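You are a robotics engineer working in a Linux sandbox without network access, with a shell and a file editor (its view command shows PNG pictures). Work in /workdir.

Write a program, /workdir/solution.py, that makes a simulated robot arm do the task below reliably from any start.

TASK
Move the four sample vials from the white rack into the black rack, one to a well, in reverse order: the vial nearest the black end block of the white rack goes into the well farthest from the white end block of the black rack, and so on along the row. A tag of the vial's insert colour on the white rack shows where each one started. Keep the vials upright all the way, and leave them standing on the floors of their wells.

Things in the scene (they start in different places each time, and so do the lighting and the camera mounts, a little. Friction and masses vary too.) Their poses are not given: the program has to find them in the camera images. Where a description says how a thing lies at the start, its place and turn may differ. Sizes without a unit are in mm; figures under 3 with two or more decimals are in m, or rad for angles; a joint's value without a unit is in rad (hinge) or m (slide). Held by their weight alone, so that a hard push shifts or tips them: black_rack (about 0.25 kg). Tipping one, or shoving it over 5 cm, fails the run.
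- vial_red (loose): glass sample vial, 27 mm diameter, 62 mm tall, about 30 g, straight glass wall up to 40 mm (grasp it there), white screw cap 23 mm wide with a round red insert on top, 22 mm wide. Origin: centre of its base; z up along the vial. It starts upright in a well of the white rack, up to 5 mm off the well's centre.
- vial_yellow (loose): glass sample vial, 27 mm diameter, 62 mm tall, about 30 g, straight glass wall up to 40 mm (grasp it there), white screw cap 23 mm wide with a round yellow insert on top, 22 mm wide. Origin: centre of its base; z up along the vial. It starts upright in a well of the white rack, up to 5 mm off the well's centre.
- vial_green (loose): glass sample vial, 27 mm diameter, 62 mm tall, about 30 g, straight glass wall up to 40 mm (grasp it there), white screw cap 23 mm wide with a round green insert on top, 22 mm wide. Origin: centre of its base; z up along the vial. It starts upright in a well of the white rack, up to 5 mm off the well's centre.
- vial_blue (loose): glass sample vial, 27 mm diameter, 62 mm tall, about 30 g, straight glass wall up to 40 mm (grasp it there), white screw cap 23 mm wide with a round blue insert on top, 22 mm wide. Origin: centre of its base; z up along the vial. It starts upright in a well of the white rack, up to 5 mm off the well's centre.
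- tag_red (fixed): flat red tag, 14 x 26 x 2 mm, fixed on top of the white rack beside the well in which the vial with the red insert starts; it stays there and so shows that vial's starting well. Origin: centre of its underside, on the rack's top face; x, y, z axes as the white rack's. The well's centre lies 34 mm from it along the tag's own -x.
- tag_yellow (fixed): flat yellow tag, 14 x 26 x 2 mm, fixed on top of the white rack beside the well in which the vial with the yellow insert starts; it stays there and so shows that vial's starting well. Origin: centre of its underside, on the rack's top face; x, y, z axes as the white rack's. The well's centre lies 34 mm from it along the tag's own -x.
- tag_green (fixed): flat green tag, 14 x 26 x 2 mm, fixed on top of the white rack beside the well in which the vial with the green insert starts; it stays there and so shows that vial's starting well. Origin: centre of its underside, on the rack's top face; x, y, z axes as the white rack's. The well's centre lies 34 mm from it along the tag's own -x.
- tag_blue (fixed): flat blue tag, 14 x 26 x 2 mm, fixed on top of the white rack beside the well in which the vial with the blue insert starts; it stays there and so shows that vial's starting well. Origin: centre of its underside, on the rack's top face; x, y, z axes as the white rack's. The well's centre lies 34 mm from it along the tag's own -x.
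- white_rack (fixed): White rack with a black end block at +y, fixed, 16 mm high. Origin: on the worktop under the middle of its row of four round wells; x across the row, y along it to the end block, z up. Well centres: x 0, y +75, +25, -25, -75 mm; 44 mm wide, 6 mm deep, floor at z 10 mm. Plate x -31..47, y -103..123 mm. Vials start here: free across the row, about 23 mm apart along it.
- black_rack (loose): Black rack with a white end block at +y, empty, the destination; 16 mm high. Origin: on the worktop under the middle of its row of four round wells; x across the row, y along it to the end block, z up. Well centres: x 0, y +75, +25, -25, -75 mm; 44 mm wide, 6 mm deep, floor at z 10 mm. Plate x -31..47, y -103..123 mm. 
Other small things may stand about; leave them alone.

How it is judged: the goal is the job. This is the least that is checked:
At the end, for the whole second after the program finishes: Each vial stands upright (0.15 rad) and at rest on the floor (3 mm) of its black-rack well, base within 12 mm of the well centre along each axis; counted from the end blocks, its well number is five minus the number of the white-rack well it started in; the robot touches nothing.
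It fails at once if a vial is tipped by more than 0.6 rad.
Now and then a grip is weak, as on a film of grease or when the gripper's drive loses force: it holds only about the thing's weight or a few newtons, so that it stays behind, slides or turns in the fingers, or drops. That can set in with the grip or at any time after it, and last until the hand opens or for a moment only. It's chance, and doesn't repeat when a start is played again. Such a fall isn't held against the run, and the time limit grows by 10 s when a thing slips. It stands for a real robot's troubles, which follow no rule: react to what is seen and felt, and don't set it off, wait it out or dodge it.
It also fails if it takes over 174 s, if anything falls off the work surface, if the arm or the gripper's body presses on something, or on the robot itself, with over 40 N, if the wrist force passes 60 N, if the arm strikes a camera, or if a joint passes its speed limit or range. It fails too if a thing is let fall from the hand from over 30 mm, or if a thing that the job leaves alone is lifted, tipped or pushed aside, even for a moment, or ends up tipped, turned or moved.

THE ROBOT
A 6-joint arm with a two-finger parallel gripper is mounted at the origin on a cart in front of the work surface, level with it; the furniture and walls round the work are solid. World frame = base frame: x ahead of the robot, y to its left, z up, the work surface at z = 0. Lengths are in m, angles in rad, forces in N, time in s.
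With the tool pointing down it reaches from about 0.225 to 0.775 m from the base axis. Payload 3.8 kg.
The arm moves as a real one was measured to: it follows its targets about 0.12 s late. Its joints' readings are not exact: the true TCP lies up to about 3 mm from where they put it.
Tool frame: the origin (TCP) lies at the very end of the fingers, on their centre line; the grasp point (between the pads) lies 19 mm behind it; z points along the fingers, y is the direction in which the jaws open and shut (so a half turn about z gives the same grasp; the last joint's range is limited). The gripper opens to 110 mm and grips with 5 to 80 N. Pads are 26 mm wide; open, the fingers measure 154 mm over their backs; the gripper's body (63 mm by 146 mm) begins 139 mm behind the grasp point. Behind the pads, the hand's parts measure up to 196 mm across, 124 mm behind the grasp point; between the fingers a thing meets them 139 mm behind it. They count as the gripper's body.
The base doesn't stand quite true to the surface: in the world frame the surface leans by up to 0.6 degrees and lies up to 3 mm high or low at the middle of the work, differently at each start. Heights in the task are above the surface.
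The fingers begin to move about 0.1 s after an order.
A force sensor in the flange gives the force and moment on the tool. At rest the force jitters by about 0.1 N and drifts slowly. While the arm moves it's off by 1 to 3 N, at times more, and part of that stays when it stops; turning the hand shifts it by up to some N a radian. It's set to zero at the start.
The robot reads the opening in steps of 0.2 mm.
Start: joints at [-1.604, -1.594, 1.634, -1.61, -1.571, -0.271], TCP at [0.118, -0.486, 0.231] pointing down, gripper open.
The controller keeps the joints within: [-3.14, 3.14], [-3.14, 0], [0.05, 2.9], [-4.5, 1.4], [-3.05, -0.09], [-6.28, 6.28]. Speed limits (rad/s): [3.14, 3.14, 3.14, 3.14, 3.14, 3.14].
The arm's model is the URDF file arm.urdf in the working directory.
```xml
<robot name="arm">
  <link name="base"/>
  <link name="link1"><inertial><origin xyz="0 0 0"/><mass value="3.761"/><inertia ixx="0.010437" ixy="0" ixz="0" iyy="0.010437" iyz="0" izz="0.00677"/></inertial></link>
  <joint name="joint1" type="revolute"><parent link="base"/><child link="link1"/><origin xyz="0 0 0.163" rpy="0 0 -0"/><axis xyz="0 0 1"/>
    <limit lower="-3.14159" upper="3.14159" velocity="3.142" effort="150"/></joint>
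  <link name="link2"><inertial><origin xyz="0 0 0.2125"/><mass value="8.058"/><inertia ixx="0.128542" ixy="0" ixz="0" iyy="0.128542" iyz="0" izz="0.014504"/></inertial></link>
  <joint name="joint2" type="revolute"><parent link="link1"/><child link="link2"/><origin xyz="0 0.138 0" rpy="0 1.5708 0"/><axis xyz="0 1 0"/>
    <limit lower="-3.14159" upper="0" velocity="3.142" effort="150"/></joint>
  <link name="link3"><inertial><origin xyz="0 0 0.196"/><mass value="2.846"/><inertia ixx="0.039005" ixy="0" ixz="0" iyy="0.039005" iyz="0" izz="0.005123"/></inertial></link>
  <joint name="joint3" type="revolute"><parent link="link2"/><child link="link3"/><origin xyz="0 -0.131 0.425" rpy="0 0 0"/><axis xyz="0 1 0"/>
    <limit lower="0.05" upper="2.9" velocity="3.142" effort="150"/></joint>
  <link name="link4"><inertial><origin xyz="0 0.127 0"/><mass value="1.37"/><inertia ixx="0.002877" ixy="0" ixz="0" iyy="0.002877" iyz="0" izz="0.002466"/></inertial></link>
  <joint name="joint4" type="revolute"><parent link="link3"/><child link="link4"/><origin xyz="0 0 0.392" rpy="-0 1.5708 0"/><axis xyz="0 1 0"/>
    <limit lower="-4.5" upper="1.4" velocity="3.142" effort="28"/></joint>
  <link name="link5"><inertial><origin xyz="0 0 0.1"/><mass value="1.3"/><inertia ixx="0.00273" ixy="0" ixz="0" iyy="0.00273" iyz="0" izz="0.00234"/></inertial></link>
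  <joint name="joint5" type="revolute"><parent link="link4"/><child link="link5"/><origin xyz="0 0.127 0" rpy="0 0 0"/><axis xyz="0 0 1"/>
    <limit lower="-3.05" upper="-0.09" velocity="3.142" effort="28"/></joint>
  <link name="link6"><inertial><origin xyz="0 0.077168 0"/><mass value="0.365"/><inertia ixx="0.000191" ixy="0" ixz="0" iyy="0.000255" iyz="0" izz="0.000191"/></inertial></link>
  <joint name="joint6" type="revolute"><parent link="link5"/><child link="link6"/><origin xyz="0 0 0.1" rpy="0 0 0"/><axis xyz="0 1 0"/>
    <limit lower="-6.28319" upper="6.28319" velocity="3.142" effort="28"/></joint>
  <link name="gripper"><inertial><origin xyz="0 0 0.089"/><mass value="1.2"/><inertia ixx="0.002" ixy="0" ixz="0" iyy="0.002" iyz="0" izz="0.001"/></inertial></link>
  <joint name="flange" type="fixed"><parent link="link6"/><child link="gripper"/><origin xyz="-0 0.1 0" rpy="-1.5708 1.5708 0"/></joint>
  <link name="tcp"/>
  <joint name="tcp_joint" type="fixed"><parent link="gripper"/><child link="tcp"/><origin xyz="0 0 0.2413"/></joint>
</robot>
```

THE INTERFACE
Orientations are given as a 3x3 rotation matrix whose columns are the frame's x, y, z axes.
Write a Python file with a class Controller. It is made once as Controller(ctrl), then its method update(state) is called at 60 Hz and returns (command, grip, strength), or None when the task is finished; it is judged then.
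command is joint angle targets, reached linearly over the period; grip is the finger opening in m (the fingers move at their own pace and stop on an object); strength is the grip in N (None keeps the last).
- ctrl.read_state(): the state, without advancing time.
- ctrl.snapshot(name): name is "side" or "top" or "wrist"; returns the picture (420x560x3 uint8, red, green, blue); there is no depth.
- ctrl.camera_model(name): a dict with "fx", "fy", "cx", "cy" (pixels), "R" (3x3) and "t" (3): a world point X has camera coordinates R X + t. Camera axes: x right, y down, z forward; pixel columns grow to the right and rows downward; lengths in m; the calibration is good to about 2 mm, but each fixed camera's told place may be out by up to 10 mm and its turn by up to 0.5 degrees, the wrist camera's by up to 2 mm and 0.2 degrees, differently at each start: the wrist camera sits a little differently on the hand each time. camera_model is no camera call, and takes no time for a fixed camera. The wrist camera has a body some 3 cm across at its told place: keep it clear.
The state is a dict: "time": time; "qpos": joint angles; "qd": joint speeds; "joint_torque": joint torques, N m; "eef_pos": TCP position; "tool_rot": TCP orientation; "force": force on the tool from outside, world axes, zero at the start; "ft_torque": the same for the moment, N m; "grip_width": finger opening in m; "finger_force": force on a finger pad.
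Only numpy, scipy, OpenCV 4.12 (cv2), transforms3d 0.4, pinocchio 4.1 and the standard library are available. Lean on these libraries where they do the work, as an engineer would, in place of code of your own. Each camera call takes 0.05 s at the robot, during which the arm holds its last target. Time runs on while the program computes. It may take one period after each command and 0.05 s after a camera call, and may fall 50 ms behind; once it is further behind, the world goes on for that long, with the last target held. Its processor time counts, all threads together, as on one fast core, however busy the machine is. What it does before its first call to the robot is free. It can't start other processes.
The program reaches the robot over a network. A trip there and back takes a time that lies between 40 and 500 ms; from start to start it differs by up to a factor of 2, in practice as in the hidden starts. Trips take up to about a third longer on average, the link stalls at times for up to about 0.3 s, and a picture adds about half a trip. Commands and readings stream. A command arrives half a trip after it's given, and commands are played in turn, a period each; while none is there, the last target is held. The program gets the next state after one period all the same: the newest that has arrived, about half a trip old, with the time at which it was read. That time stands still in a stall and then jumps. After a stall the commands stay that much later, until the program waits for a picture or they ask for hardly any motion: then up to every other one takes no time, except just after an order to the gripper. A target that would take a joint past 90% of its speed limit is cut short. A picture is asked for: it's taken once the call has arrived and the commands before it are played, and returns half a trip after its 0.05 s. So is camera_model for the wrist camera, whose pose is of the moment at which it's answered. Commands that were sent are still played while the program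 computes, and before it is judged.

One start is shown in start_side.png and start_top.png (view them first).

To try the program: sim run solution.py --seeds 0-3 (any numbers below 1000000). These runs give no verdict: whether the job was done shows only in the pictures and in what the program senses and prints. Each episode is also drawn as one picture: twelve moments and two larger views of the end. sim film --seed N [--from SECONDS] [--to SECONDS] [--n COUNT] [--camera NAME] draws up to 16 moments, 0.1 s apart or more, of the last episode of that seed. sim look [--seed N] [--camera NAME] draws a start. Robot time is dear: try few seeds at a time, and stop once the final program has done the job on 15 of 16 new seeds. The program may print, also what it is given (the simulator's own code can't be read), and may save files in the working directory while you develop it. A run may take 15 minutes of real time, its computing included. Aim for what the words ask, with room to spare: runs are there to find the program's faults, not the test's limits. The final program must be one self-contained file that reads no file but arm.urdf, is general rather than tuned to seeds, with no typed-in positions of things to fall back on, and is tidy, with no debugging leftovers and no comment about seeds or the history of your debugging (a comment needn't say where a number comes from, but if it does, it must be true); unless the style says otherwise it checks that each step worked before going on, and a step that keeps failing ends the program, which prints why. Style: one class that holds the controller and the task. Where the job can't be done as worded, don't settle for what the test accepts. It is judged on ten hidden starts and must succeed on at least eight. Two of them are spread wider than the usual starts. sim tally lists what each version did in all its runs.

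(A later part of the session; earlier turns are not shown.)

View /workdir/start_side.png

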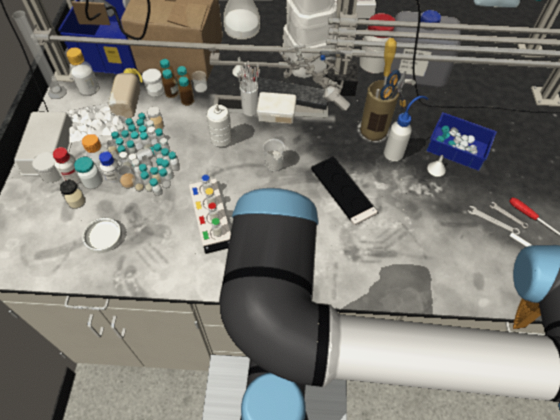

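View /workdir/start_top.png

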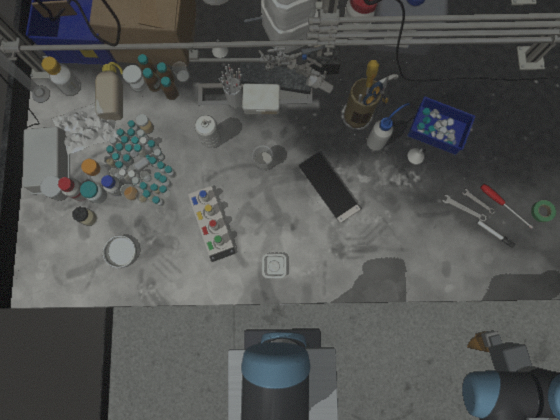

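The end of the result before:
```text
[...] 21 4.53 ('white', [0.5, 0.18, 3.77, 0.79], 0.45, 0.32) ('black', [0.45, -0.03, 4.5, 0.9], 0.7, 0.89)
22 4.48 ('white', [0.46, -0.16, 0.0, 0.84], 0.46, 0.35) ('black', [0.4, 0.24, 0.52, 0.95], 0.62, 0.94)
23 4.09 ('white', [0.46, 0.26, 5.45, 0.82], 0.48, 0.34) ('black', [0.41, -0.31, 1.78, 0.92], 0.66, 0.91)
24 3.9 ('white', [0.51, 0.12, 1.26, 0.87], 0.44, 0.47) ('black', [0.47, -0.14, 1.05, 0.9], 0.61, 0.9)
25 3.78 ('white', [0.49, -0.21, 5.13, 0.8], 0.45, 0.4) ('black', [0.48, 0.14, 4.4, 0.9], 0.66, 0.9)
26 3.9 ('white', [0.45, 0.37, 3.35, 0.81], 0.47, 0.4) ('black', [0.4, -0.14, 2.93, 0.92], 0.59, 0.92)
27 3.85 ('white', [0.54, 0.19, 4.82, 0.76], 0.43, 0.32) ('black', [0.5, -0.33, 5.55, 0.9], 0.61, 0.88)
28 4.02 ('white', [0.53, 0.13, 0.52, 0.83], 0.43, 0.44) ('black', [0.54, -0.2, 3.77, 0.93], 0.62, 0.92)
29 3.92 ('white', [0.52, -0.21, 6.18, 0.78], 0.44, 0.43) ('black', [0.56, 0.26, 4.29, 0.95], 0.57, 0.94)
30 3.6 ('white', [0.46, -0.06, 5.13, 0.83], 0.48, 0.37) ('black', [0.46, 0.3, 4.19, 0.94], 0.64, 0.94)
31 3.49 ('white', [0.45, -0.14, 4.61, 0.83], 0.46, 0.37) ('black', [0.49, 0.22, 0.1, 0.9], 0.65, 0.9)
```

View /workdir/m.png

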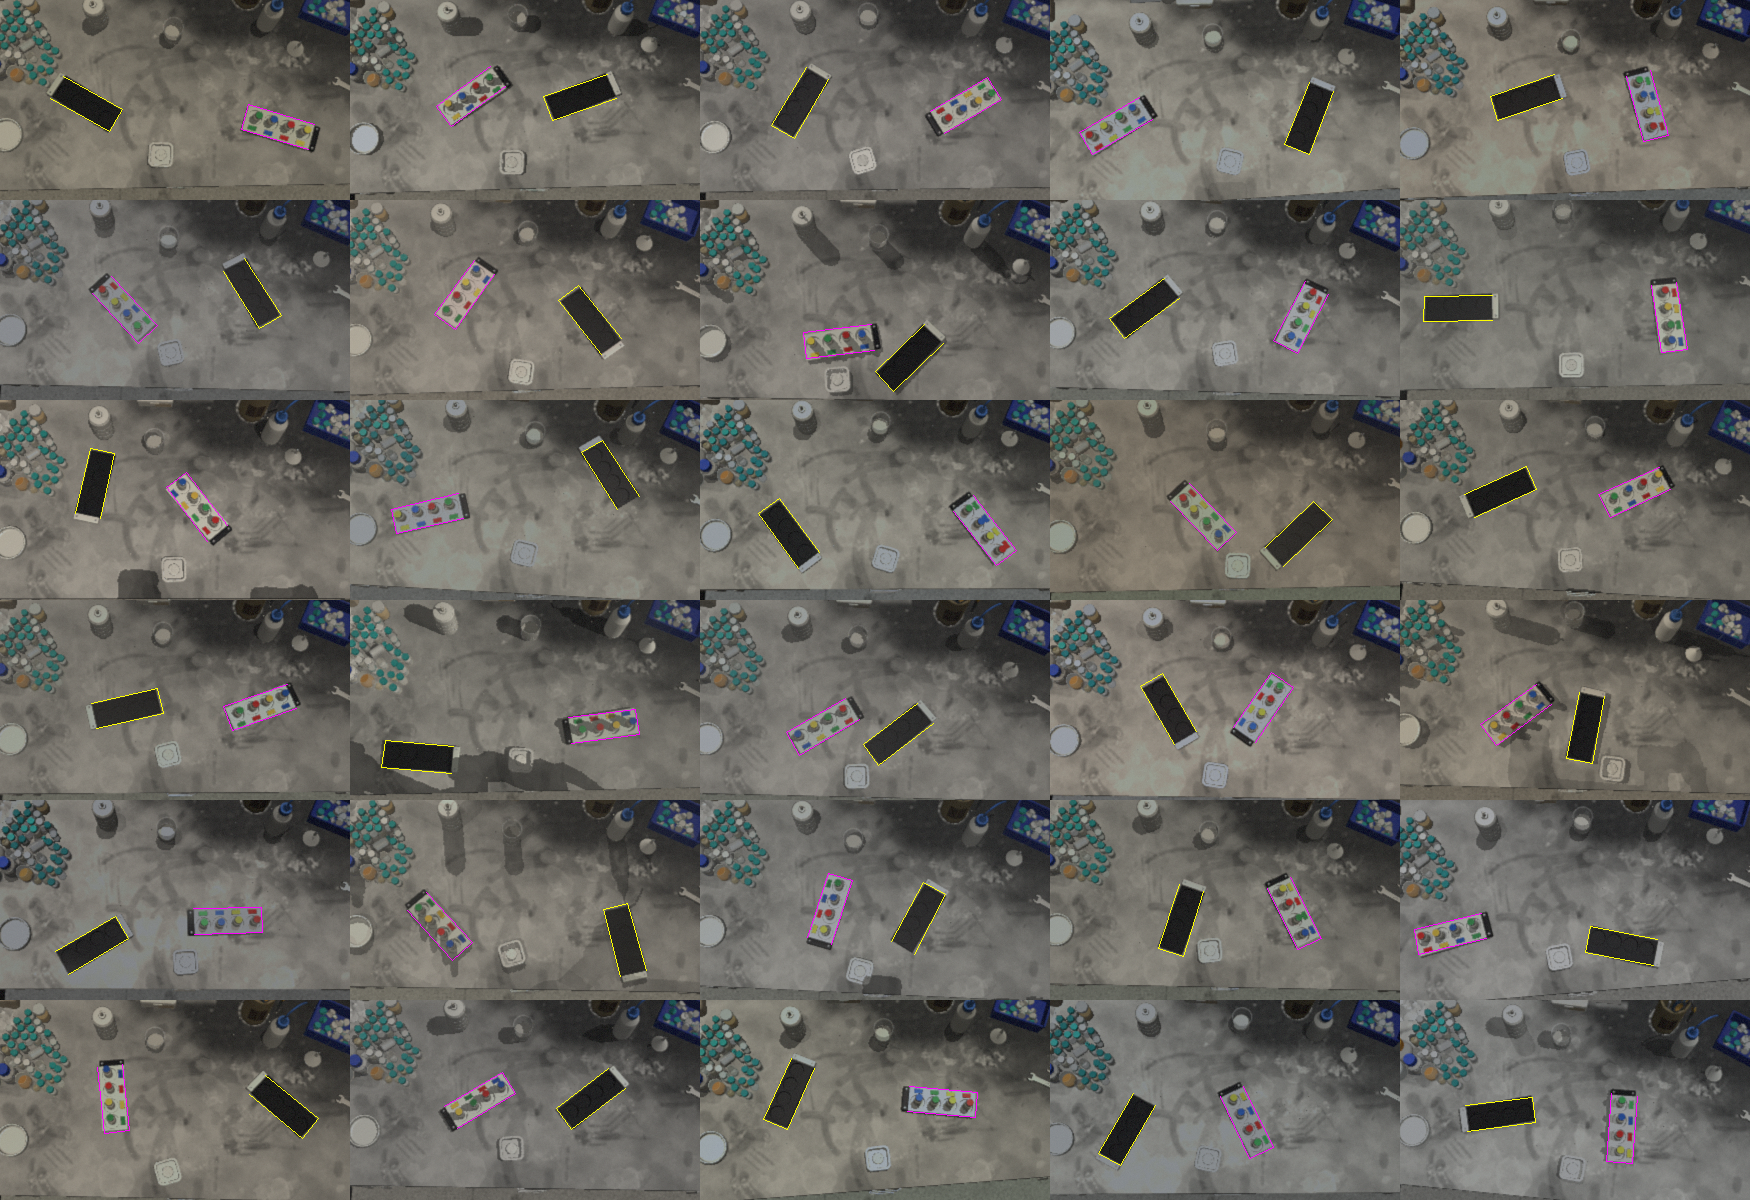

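```bash
cd /workdir; mkdir -p data; cat > dev/probe1.py <<'E'
import numpy as np, cv2, time, pickle, pinocchio as pin
np.set_printoptions(precision=4,suppress=True)
E
sed -n '3,/^if __name__/p' dev/top.py | grep -v '^if __name__' >> dev/probe1.py
cat >> dev/probe1.py <<'E'
def down(a): return np.array([[np.cos(a),np.sin(a),0],[np.sin(a),-np.cos(a),0],[0,0,-1.]])
class Controller:
    def __init__(s,ctrl):
        s.c=ctrl; s.m=pin.buildModelFromUrdf('arm.urdf'); s.d=s.m.createData(); s.f=s.m.getFrameId('tcp')
        s.st=ctrl.read_state(); s.q=np.array(s.st['qpos']); s.g=.11; s.log=[]; s.gen=s.run()
    def update(s,st):
        s.st=st
        try: next(s.gen)
        except StopIteration: return None
        return s.q,s.g,20
    def ik(s,p,R,q):
        for _ in range(60):
            pin.framesForwardKinematics(s.m,s.d,q); M=s.d.oMf[s.f]
            e=np.r_[p-M.translation,pin.log3(R@M.rotation.T)]
            if np.abs(e).max()<1e-6: break
            J=pin.computeFrameJacobian(s.m,s.d,q,s.f,pin.LOCAL_WORLD_ALIGNED); dq=np.linalg.solve(J,e)
            q=q+dq*min(1,.3/np.abs(dq).max())
        return q
    def go(s,p,R):
        q0=s.q; q1=s.ik(np.array(p),R,q0); n=int(60*max(.8,np.abs(q1-q0).max()*1.5))
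        for i in range(1,n+1):
            u=i/n; s.q=q0+(q1-q0)*(10*u**3-15*u**4+6*u**5); yield
        for i in range(40): yield
    def snap(s,name,tag):
        im=s.c.snapshot(name); cam=s.c.camera_model(name); s.log.append(dict(tag=tag,name=name,im=im,cam=cam,st=s.c.read_state(),q=s.q.copy())); return im,cam
    def run(s):
        r=search(*s.snap('top','top')); print(r, s.c.read_state()['time'])
        for k in ('white','black'):
            x,y,a,_=r[k][0]
            b=min([a+np.pi/2,a-np.pi/2],key=lambda t:abs((t-np.pi+np.pi)%(2*np.pi)-np.pi))
            for z,d in ((.22,0),(.12,0),(.12,.06),(.12,-.06))+(((.05,0),) if k=='black' else ()):
                yield from s.go([x+d*np.cos(b),y+d*np.sin(b),z],down(b)); s.snap('wrist',(k,x,y,a,z,d))
                print(s.st['time'],s.st['eef_pos']-[x+d*np.cos(b),y+d*np.sin(b),z],s.st['force'])
            s.snap('side','s'); s.snap('top','t')
            yield from s.go([x,y,.22],down(b))
        pickle.dump(s.log,open('data/p1_%d.pkl'%int(abs(r['white'][0][0]*1e3)*1000+abs(r['white'][0][1]*1e3)),'wb'))
E
sim run dev/probe1.py --seeds 15; sim run dev/probe1.py --seeds 20; ls data
```

```text
seed 15: ran (32.41 s, 1.82 s of it while the program computed)
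  peaks (forces smoothed over 0.04 s; joint_speed as a share of its limit): {'wrist_N': 3.0, 'joint_speed': 0.4}
  printed:
    {'white': [(np.float64(0.5090000000000005), np.float64(0.30000000000000093), np.float64(3.4557519189487724), np.float32(0.7882973)), (np.float64(0.4310000000000003), np.float64(0.32700000000000085), np.float64(0.3141592653589793), np.float32(0.5283725)), np.float32(0.5069125)], 'black': [(np.float64(0.6590000000000006), np.float64(-0.25799999999999956), np.float64(2.199114857512855), np.float32(0.8500059)), (np.float64(0.7790000000000007), np.float64(-0.3929999999999997), np.float64(1.2566370614359172), np.float32(0.5710739)), np.float32(0.8159822)]} 2.1167
    5.625 [ 0. -0.  0.] [-0.3326 -0.2313  0.1688]
    7.725 [-0.     -0.      0.0001] [-0.284   0.1348  0.418 ]
    9.825 [-0.  0.  0.] [-0.3259 -0.0346  0.2603]
    11.8917 [-0.  0.  0.] [-0.1914  0.2703  0.3507]
    19.5667 [ 0.  0. -0.] [-4.0455 -1.9465  0.3089]
    21.6583 [ 0.     -0.      0.0001] [-3.6514 -2.5252  0.7971]
    23.75 [ 0. -0.  0.] [-3.7612 -2.2053  0.436 ]
    25.85 [ 0. -0.  0.] [-3.9631 -2.5796  0.3498]
    28.0083 [-0.     -0.0001  0.    ] [-3.8299 -1.9547  0.2819]
seed 15 drawn, picture: /workdir/pics/film_2_15.png
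1 run
seed 20: ran (29.82 s, 1.68 s of it while the program computed)
  peaks (forces smoothed over 0.04 s; joint_speed as a share of its limit): {'wrist_N': 2.56, 'joint_speed': 0.39}
  printed:
    {'white': [(np.float64(0.46400000000000036), np.float64(-0.2729999999999996), np.float64(0.10471975511965978), np.float32(0.7399537)), (np.float64(0.5420000000000005), np.float64(-0.3179999999999996), np.float64(3.246312408709453), np.float32(0.45372936)), np.float32(0.3060209)], 'black': [(np.float64(0.3950000000000003), np.float64(0.2940000000000009), np.float64(3.036872898470133), np.float32(0.9193318)), (np.float64(0.7610000000000007), np.float64(-0.46499999999999975), np.float64(5.8643062867009474), np.float32(0.608887)), np.float32(0.89957553)]} 1.9833
    4.075 [-0. -0.  0.] [0.3585 0.0712 0.1661]
    6.1917 [-0.  0.  0.] [0.8904 0.3385 0.1505]
    8.3 [-0.  0. -0.] [0.8962 0.1802 0.1393]
    10.4583 [-0. -0.  0.] [0.9293 0.6237 0.0397]
    16.725 [-0.  0.  0.] [  0.8084 -12.8582   0.2124]
    18.8417 [-0. -0.  0.] [  0.9648 -12.6363   0.8134]
    20.9583 [-0.  0. -0.] [  0.8486 -12.475   -0.2887]
    23.0833 [-0. -0. -0.] [  0.9518 -12.8446  -0.2669]
    25.35 [0. 0. 0.] [  0.8694 -12.2525   0.0786]
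seed 20 drawn, picture: /workdir/pics/film_3_20.png
1 run
p1_464273.pkl
p1_509300.pkl
```

```bash
cd /workdir; python3 -c "
import cv2,numpy as np,pickle
for n,f in enumerate(['p1_509300','p1_464273']):
    L=pickle.load(open(f'data/{f}.pkl','rb'))
    ims=[l['im'][...,::-1] for l in L]
    cv2.imwrite(f'm{n}.png',np.vstack([np.hstack([ims[i] for i in r]) for r in ([1,2,3],[7,8,11],[4,12,13])]))
    for l in L:
        if l['name']=='wrist':
            R=l['st']['tool_rot'];p=l['st']['eef_pos'];m=l['cam']
            print(np.round(R.T@(-m['R'].T@m['t']-p),5), np.round((R.T@m['R'].T)[:,2],5),m['fx'],m['cx'],m['cy'])
"
```

View /workdir/m0.png

View /workdir/m1.png

```text
[-0.06846  0.00269 -0.22178] [ 2.0972e-01 -1.6000e-04  9.7776e-01] 350.506510414284 280.08690565234616 209.86821528364763
[-0.06843  0.00267 -0.22179] [ 2.0967e-01 -2.1000e-04  9.7777e-01] 350.506510414284 280.08690565234616 209.86821528364763
[-0.06842  0.00269 -0.22177] [ 2.0972e-01 -2.7000e-04  9.7776e-01] 350.506510414284 280.08690565234616 209.86821528364763
[-0.06845  0.00269 -0.22177] [ 2.0972e-01 -2.5000e-04  9.7776e-01] 350.506510414284 280.08690565234616 209.86821528364763
[-0.06843  0.00269 -0.22181] [ 2.0969e-01 -2.4000e-04  9.7777e-01] 350.506510414284 280.08690565234616 209.86821528364763
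[-0.06844  0.00268 -0.22176] [ 2.0969e-01 -1.8000e-04  9.7777e-01] 350.506510414284 280.08690565234616 209.86821528364763
[-0.06844  0.00269 -0.22176] [ 2.0969e-01 -1.3000e-04  9.7777e-01] 350.506510414284 280.08690565234616 209.86821528364763
[-0.06846  0.0027  -0.22178] [ 2.0968e-01 -1.9000e-04  9.7777e-01] 350.506510414284 280.08690565234616 209.86821528364763
[-0.06844  0.00269 -0.22182] [ 2.0970e-01 -2.2000e-04  9.7777e-01] 350.506510414284 280.08690565234616 209.86821528364763
[-0.06844  0.00268 -0.22182] [ 2.0961e-01 -1.8000e-04  9.7778e-01] 350.506510414284 280.08690565234616 209.86821528364763
[-0.06846  0.00267 -0.2218 ] [ 2.0971e-01 -1.7000e-04  9.7776e-01] 350.506510414284 280.08690565234616 209.86821528364763
[-0.06845  0.00269 -0.22176] [ 2.0972e-01 -2.9000e-04  9.7776e-01] 350.506510414284 280.08690565234616 209.86821528364763
[-0.06843  0.00271 -0.2218 ] [ 2.0969e-01 -1.8000e-04  9.7777e-01] 350.506510414284 280.08690565234616 209.86821528364763
[-0.06841  0.0027  -0.22182] [ 2.0969e-01 -2.3000e-04  9.7777e-01] 350.506510414284 280.08690565234616 209.86821528364763
[-0.06845  0.0027  -0.22178] [ 2.0965e-01 -1.4000e-04  9.7778e-01] 350.506510414284 280.08690565234616 209.86821528364763
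[-0.06844  0.0027  -0.22176] [ 2.0970e-01 -1.6000e-04  9.7776e-01] 350.506510414284 280.08690565234616 209.86821528364763
[-0.06844  0.00269 -0.22178] [ 2.0972e-01 -2.3000e-04  9.7776e-01] 350.506510414284 280.08690565234616 209.86821528364763
[-0.06843  0.00268 -0.22178] [ 2.0969e-01 -1.8000e-04  9.7777e-01] 350.506510414284 280.08690565234616 209.86821528364763
```

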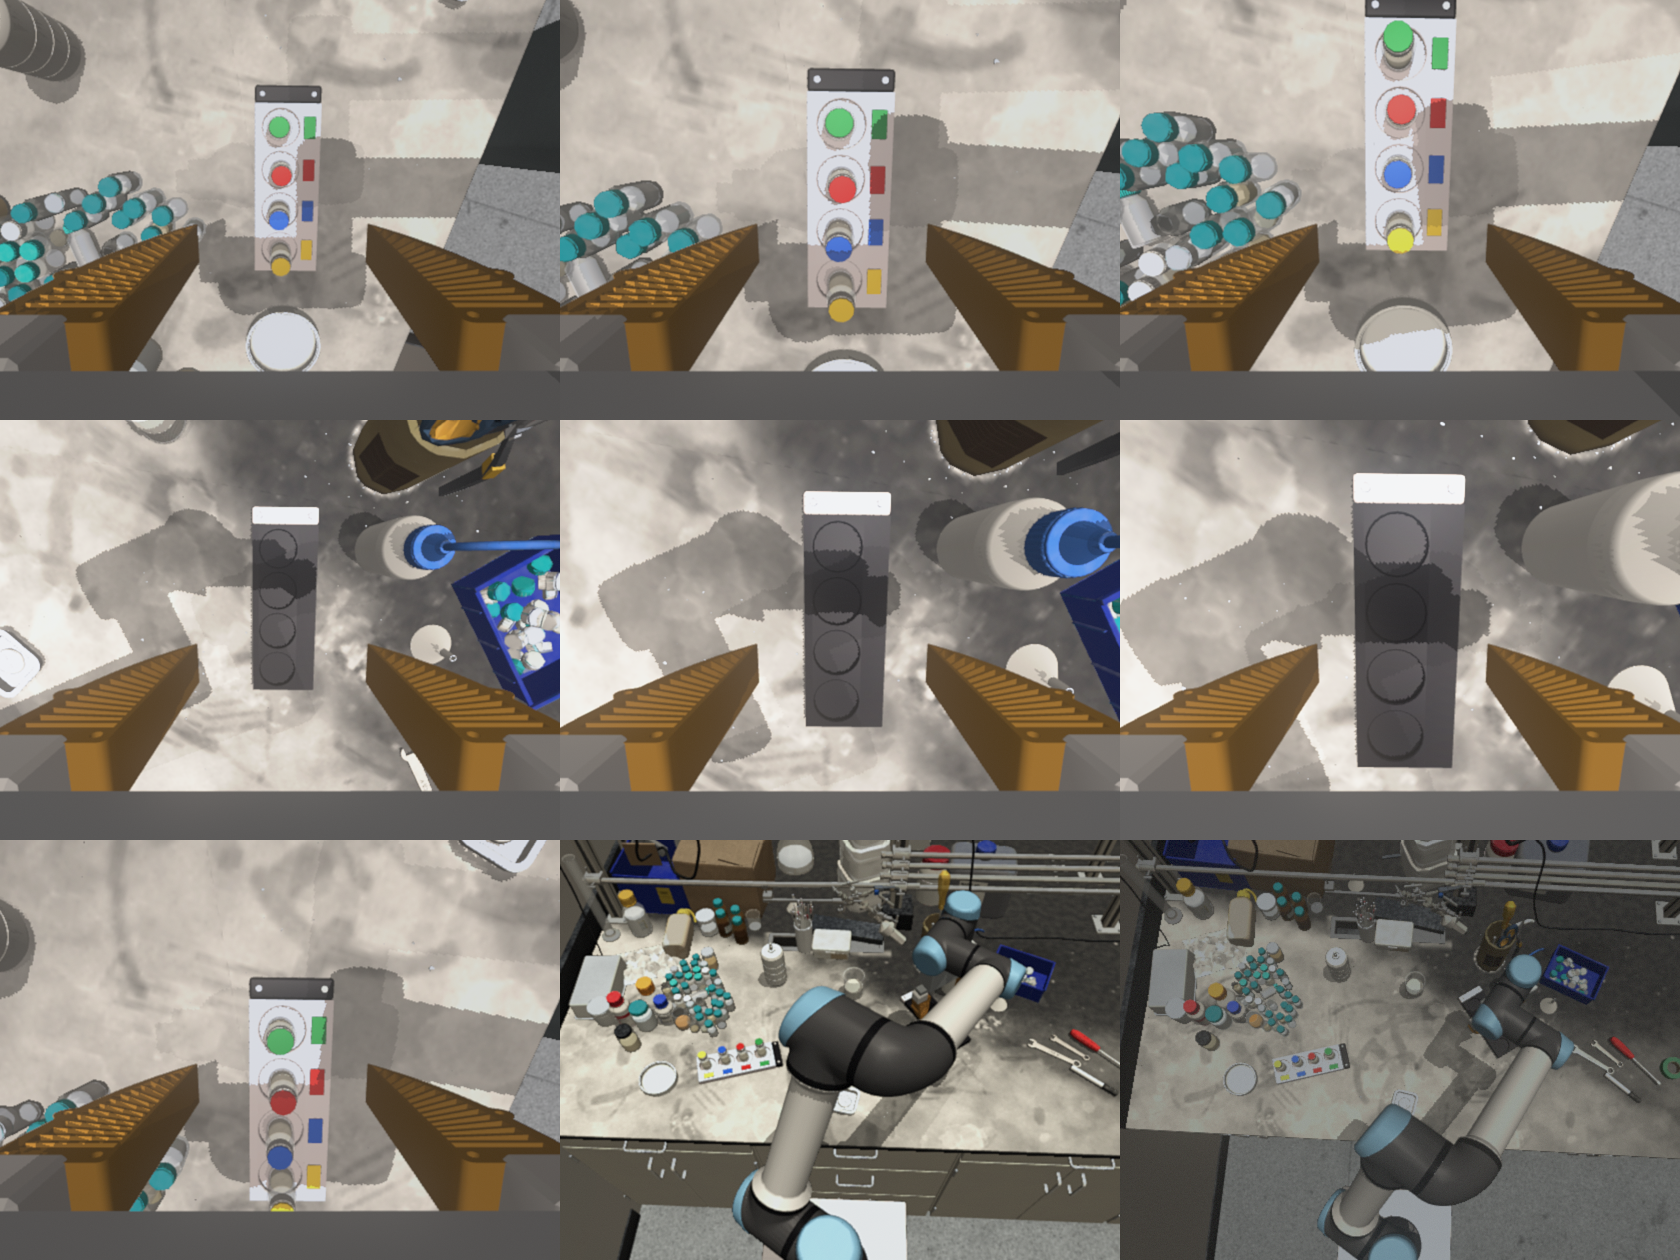

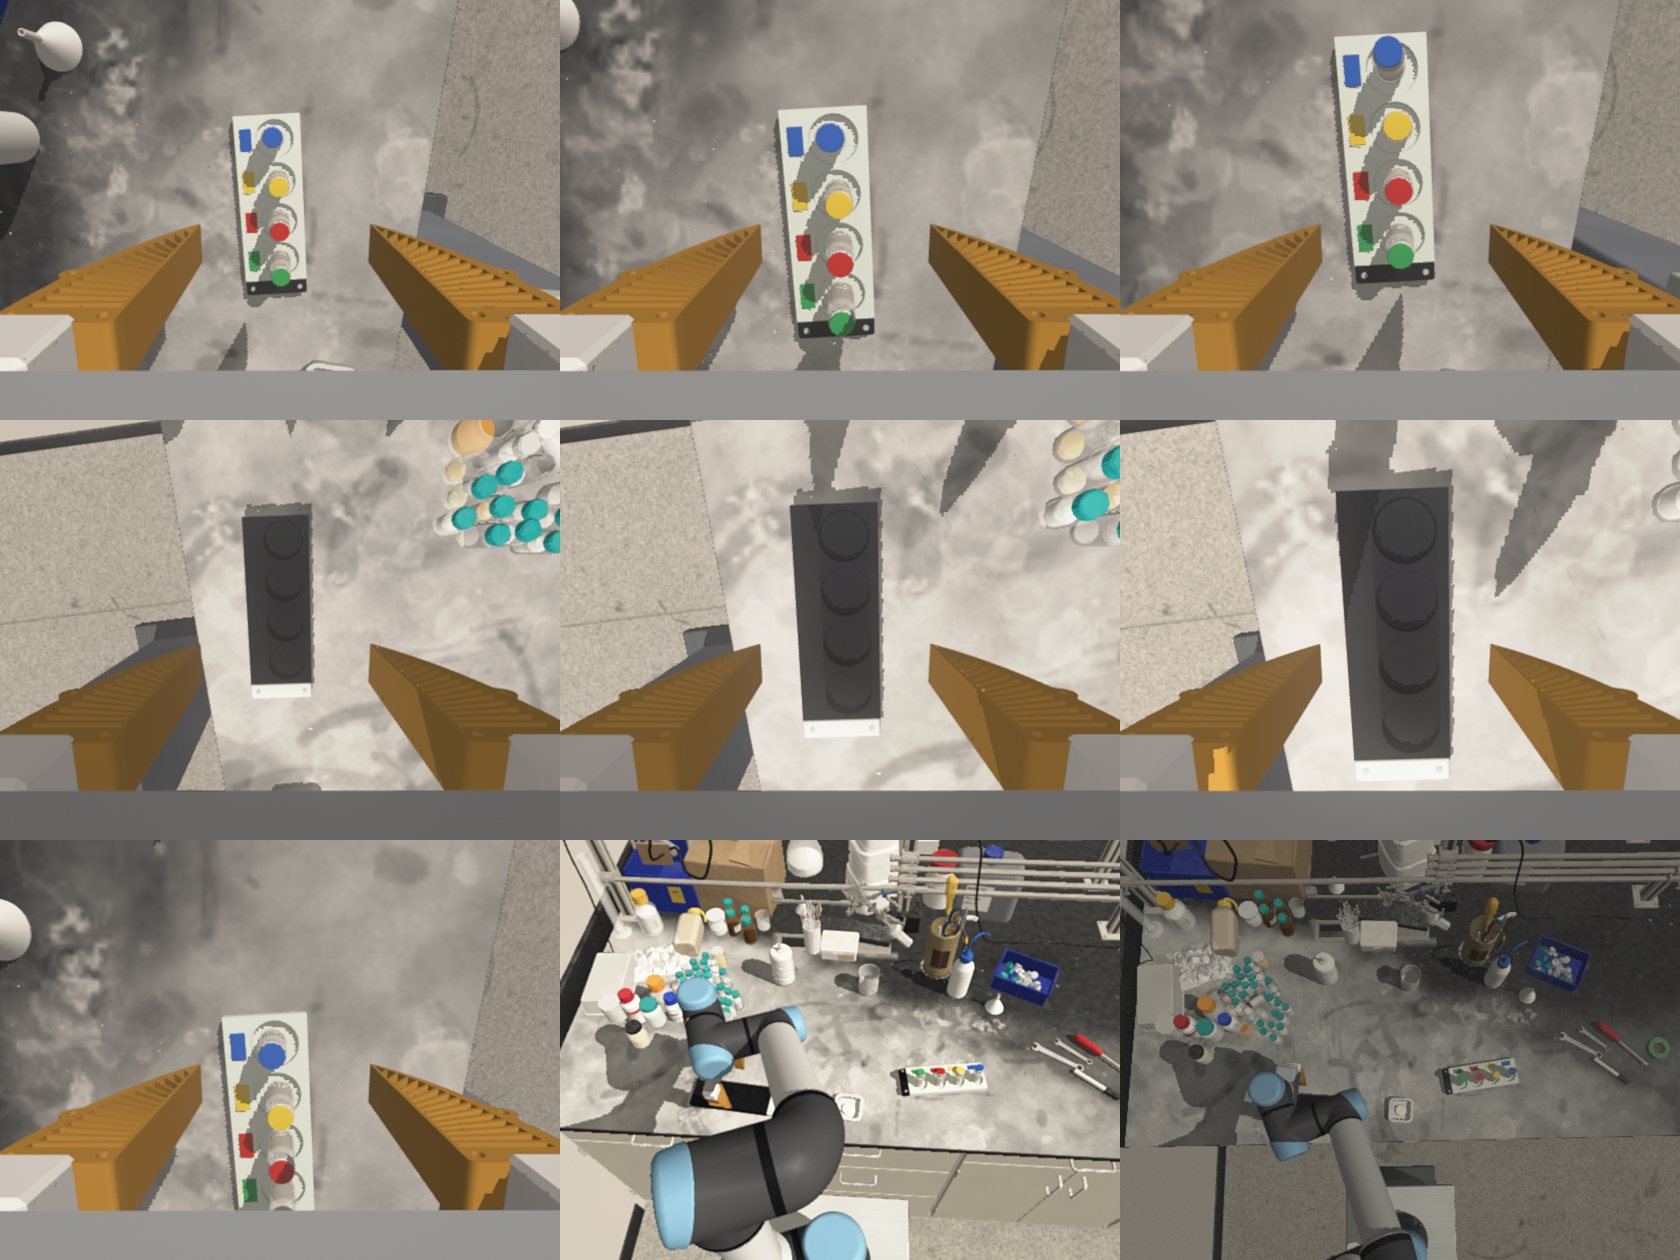

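```bash
cd /workdir; cat > dev/fine.py <<'E'
import numpy as np, cv2, pickle
from scipy.optimize import least_squares
from scipy.ndimage import map_coordinates
np.set_printoptions(precision=4,suppress=True,linewidth=160)
def project(cam,P):
    c=P@cam['R'].T+cam['t']; return c[...,:2]/c[...,2:]*[cam['fx'],cam['fy']]+[cam['cx'],cam['cy']]
def back(cam,uv,z):
    o=-cam['R'].T@cam['t']; uv=np.asarray(uv,float); d=np.concatenate([(uv-[cam['cx'],cam['cy']])/[cam['fx'],cam['fy']],np.ones(uv.shape[:-1]+(1,))],-1)@cam['R']
    return o+d*((z-o[2])/d[...,2:])
def W(r,P):
    c,s=np.cos(r[3]),np.sin(r[3]); return np.asarray(P)@np.array([[c,s,0],[-s,c,0],[0,0,1]])+r[:3]
H={'red':(-18,14),'yellow':(39,72),'green':(95,155),'blue':(200,245)}
def fit_black(im,cam,r):
    g=cv2.GaussianBlur(im.astype(np.float32).mean(2),(0,0),.7)
    P=[];N=[]
    for y in np.linspace(-.095,.095,30): P+=[(-.031,y),(.047,y)];N+=[(-1,0),(1,0)]
    for x in np.linspace(-.026,.042,20): P+=[(x,-.103),(x,.103)];N+=[(0,-1),(0,1)]
    P=np.c_[P,[.016]*len(P)];N=np.c_[N,[0]*len(N)]
    for reach in (.02,.006,.003):
        s=np.arange(-reach,reach,.00025)
        uv=project(cam,W(r,P[:,None]+N[:,None]*s[:,None]))
        prof=map_coordinates(g,[uv[...,1],uv[...,0]],order=1); d=np.gradient(np.log(prof+20) if reach>.004 else prof,axis=1)
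        d=cv2.GaussianBlur(d,(9,1),1.5)
        k=d.argmax(1); hit=uv[np.arange(len(k)),k]
        def res(r):
            X=back(cam,hit,r[2]+.016); n=W(r,N)-r[:3]
            return ((X-W(r,P))*n).sum(1)*1e3
        o=least_squares(res,r,loss='cauchy',f_scale=reach*100,x_scale=[1,1,1,10]); r=o.x
    return r,np.median(np.abs(o.fun)),(np.abs(o.fun)<1).mean()
if __name__=='__main__':
  for f in ['p1_509300','p1_464273']:
    L=pickle.load(open(f'data/{f}.pkl','rb'))
    for l in L:
        if l['name']!='wrist': continue
        k,x,y,a,z,d=l['tag']; im=l['im']; cam=l['cam']; r=np.array([x,y,0,a])
        if k=='black': print(k,z,d,*fit_black(im,cam,r)); continue
        hsv=cv2.cvtColor(im.astype(np.float32)/255,cv2.COLOR_RGB2HSV); h=(hsv[...,0]+30)%360-30
        if z==.12 and d==0:
            m=(hsv[...,1]>.5); fm=m.copy(); fm[:,205:360]=0; fm[:260]=0; print('finger hue',np.percentile(h[fm],[1,50,99]))
        tags=[];caps={}
        for c,(lo,hi) in H.items():
            m=((h>lo)&(h<hi)&(hsv[...,1]>.35)).astype(np.uint8)
            n,lab,stats,cen=cv2.connectedComponentsWithStats(m)
            for i in range(1,n):
                if stats[i,4]<40: continue
                X=back(cam,cen[i],.018)-r[:3]; loc=W([0,0,0,-a],X)
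                if abs(loc[0])>.06 or abs(loc[1])>.14: continue
                if z==.12 and d==0: print('  ',c,stats[i,4],np.percentile(h[lab==i],[5,50,95]),np.percentile(hsv[...,1][lab==i],[5,50,95]))
                if stats[i,2]<.8*stats[i,3]: tags.append((loc[1],cen[i]))
                else: caps[c]=(cen[i],stats[i,4])
        tags.sort(key=lambda t:-t[0])
        if len(tags)!=4: print('tags',len(tags)); continue
        T=np.array([(.034,y,.018) for y in (.075,.025,-.025,-.075)])
        o=least_squares(lambda r:(project(cam,W(r,T))-[t[1] for t in tags]).ravel(),r)
        print(k,z,d,o.x,np.abs(o.fun).max())
        for c,(uv,A) in caps.items():
            X=back(cam,uv,o.x[2]+.072); Xc=cam['R']@X+cam['t']; v=X+cam['R'].T@cam['t']
            print('     ',c,X,'dia',2*np.sqrt(A/np.pi*Xc[2]**3/cam['fx']**2/abs(v[2])))
E
python3 dev/fine.py
```

```text
white 0.22 0 [0.5127 0.2989 0.0012 3.444 ] 0.15252111971759064
      red [0.5186 0.2754 0.0732] dia 0.021182679455025537
      yellow [0.4881 0.3723 0.0732] dia 0.021809471747236703
      green [0.5362 0.2285 0.0732] dia 0.020060675755061454
      blue [0.5064 0.3224 0.0732] dia 0.020993204645380313
finger hue [32.093  34.2857 35.7447]
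   red 397 [0.     0.6977 2.2222] [0.437  0.5839 0.6   ]
   red 577 [0.5076 1.3139 1.8182] [0.4857 0.625  0.6481]
   yellow 349 [41.0967 44.7692 45.2308] [0.4532 0.6633 0.6735]
   yellow 492 [42.8571 44.8855 45.3435] [0.4751 0.6718 0.6769]
   green 608 [131.3333 132.1277 132.8571] [0.4399 0.4845 0.4924]
   green 399 [130.2128 131.7391 133.0542] [0.3872 0.4234 0.5   ]
   blue 345 [222.6446 224.1379 225.9667] [0.4507 0.5541 0.6105]
   blue 502 [221.4706 222.5724 225.5594] [0.4772 0.6158 0.6415]
white 0.12 0 [0.5128 0.2976 0.0023 3.4437] 0.12325902056943505
      red [0.5186 0.2744 0.0743] dia 0.020998296438013077
      yellow [0.488  0.371  0.0743] dia 0.02172100825916963
      green [0.5362 0.2276 0.0743] dia 0.020313514753460514
      blue [0.5064 0.3209 0.0743] dia 0.020691805059419057
white 0.12 0.06 [0.5132 0.2984 0.0002 3.4431] 0.2971619558528573
      red [0.5192 0.275  0.0722] dia 0.021084870319463187
      yellow [0.4886 0.3716 0.0722] dia 0.02151995557287897
      green [0.5368 0.228  0.0722] dia 0.02052619921296022
      blue [0.507  0.3217 0.0722] dia 0.020949126958768924
white 0.12 -0.06 [0.5124 0.2968 0.0036 3.4446] 0.1320098792861586
      red [0.5182 0.2733 0.0756] dia 0.020711710265743442
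      yellow [0.4893 0.3643 0.0756] dia 0.013457299346327983
      green [0.5357 0.2264 0.0756] dia 0.020014513462643074
      blue [0.5059 0.3201 0.0756] dia 0.020686263229015314
black 0.22 0 [ 0.665  -0.2652 -0.0018  2.1816] 0.20687931560141193 0.95
black 0.12 0 [ 0.6653 -0.2655 -0.002   2.185 ] 0.1571737848862399 0.93
black 0.12 0.06 [ 0.6648 -0.265  -0.002   2.1858] 0.11258459782446244 0.97
black 0.12 -0.06 [ 0.6661 -0.2657 -0.0017  2.1852] 0.12089288468848536 0.98
black 0.05 0 [ 0.6654 -0.2656 -0.0023  2.1851] 0.08282614919992401 0.97
white 0.22 0 [ 0.4687 -0.2618  0.0037  0.1582] 0.14053610168292607
      red [ 0.464  -0.2388  0.0757] dia 0.021030676988182978
      yellow [ 0.47   -0.2871  0.0757] dia 0.021587079149113026
      green [ 0.4572 -0.1863  0.0757] dia 0.02093954492930093
      blue [ 0.4819 -0.3373  0.0757] dia 0.020462842421318423
finger hue [33.0769 35.0943 36.6666]
   red 368 [2.2556 3.6923 7.2414] [0.4436 0.6156 0.7181]
   red 517 [2.2727 2.7481 5.6429] [0.4676 0.7021 0.7115]
   yellow 403 [43.5326 44.8101 46.7532] [0.4805 0.5882 0.6981]
   yellow 585 [43.5545 46.6667 47.5325] [0.4504 0.6861 0.6937]
   green 294 [125.     128.676  132.8571] [0.3789 0.4141 0.5526]
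   green 446 [127.6923 132.     132.8571] [0.3941 0.5419 0.5561]
   blue 618 [219.633  220.3588 222.166 ] [0.4886 0.6207 0.6307]
   blue 424 [219.633  220.2492 221.8182] [0.4514 0.6264 0.64  ]
white 0.12 0 [ 0.4681 -0.2624  0.0042  0.1586] 0.17529234671877703
      red [ 0.4635 -0.2395  0.0762] dia 0.02116247566017691
      yellow [ 0.4696 -0.2877  0.0762] dia 0.021297745893128647
      green [ 0.457  -0.1876  0.0762] dia 0.020817663203147898
      blue [ 0.4813 -0.338   0.0762] dia 0.020602429931498356
white 0.12 0.06 [ 0.469  -0.262   0.004   0.1588] 0.0541983970250044
      red [ 0.4644 -0.2391  0.076 ] dia 0.021021260003966893
      yellow [ 0.4704 -0.2872  0.076 ] dia 0.021249055709404815
      green [ 0.4576 -0.1869  0.076 ] dia 0.020845033515713426
      blue [ 0.4822 -0.3375  0.076 ] dia 0.02072571002472068
white 0.12 -0.06 [ 0.4671 -0.2626  0.0038  0.1584] 0.17978335880076202
      red [ 0.4624 -0.2397  0.0758] dia 0.021199706897560462
      yellow [ 0.4685 -0.2879  0.0758] dia 0.021291517671781262
      blue [ 0.4803 -0.3383  0.0758] dia 0.02071360047312465
black 0.22 0 [0.3994 0.304  0.0015 3.0717] 0.23313951061029836 0.75
black 0.12 0 [0.3992 0.3038 0.001  3.0721] 0.10853692481524188 0.82
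black 0.12 0.06 [0.3984 0.3035 0.001  3.0708] 0.17848445459407636 0.82
black 0.12 -0.06 [0.4003 0.3049 0.0023 3.0716] 0.1458007459572202 0.77
black 0.05 0 [0.3993 0.3037 0.0006 3.072 ] 0.01230843256676783 0.77
```

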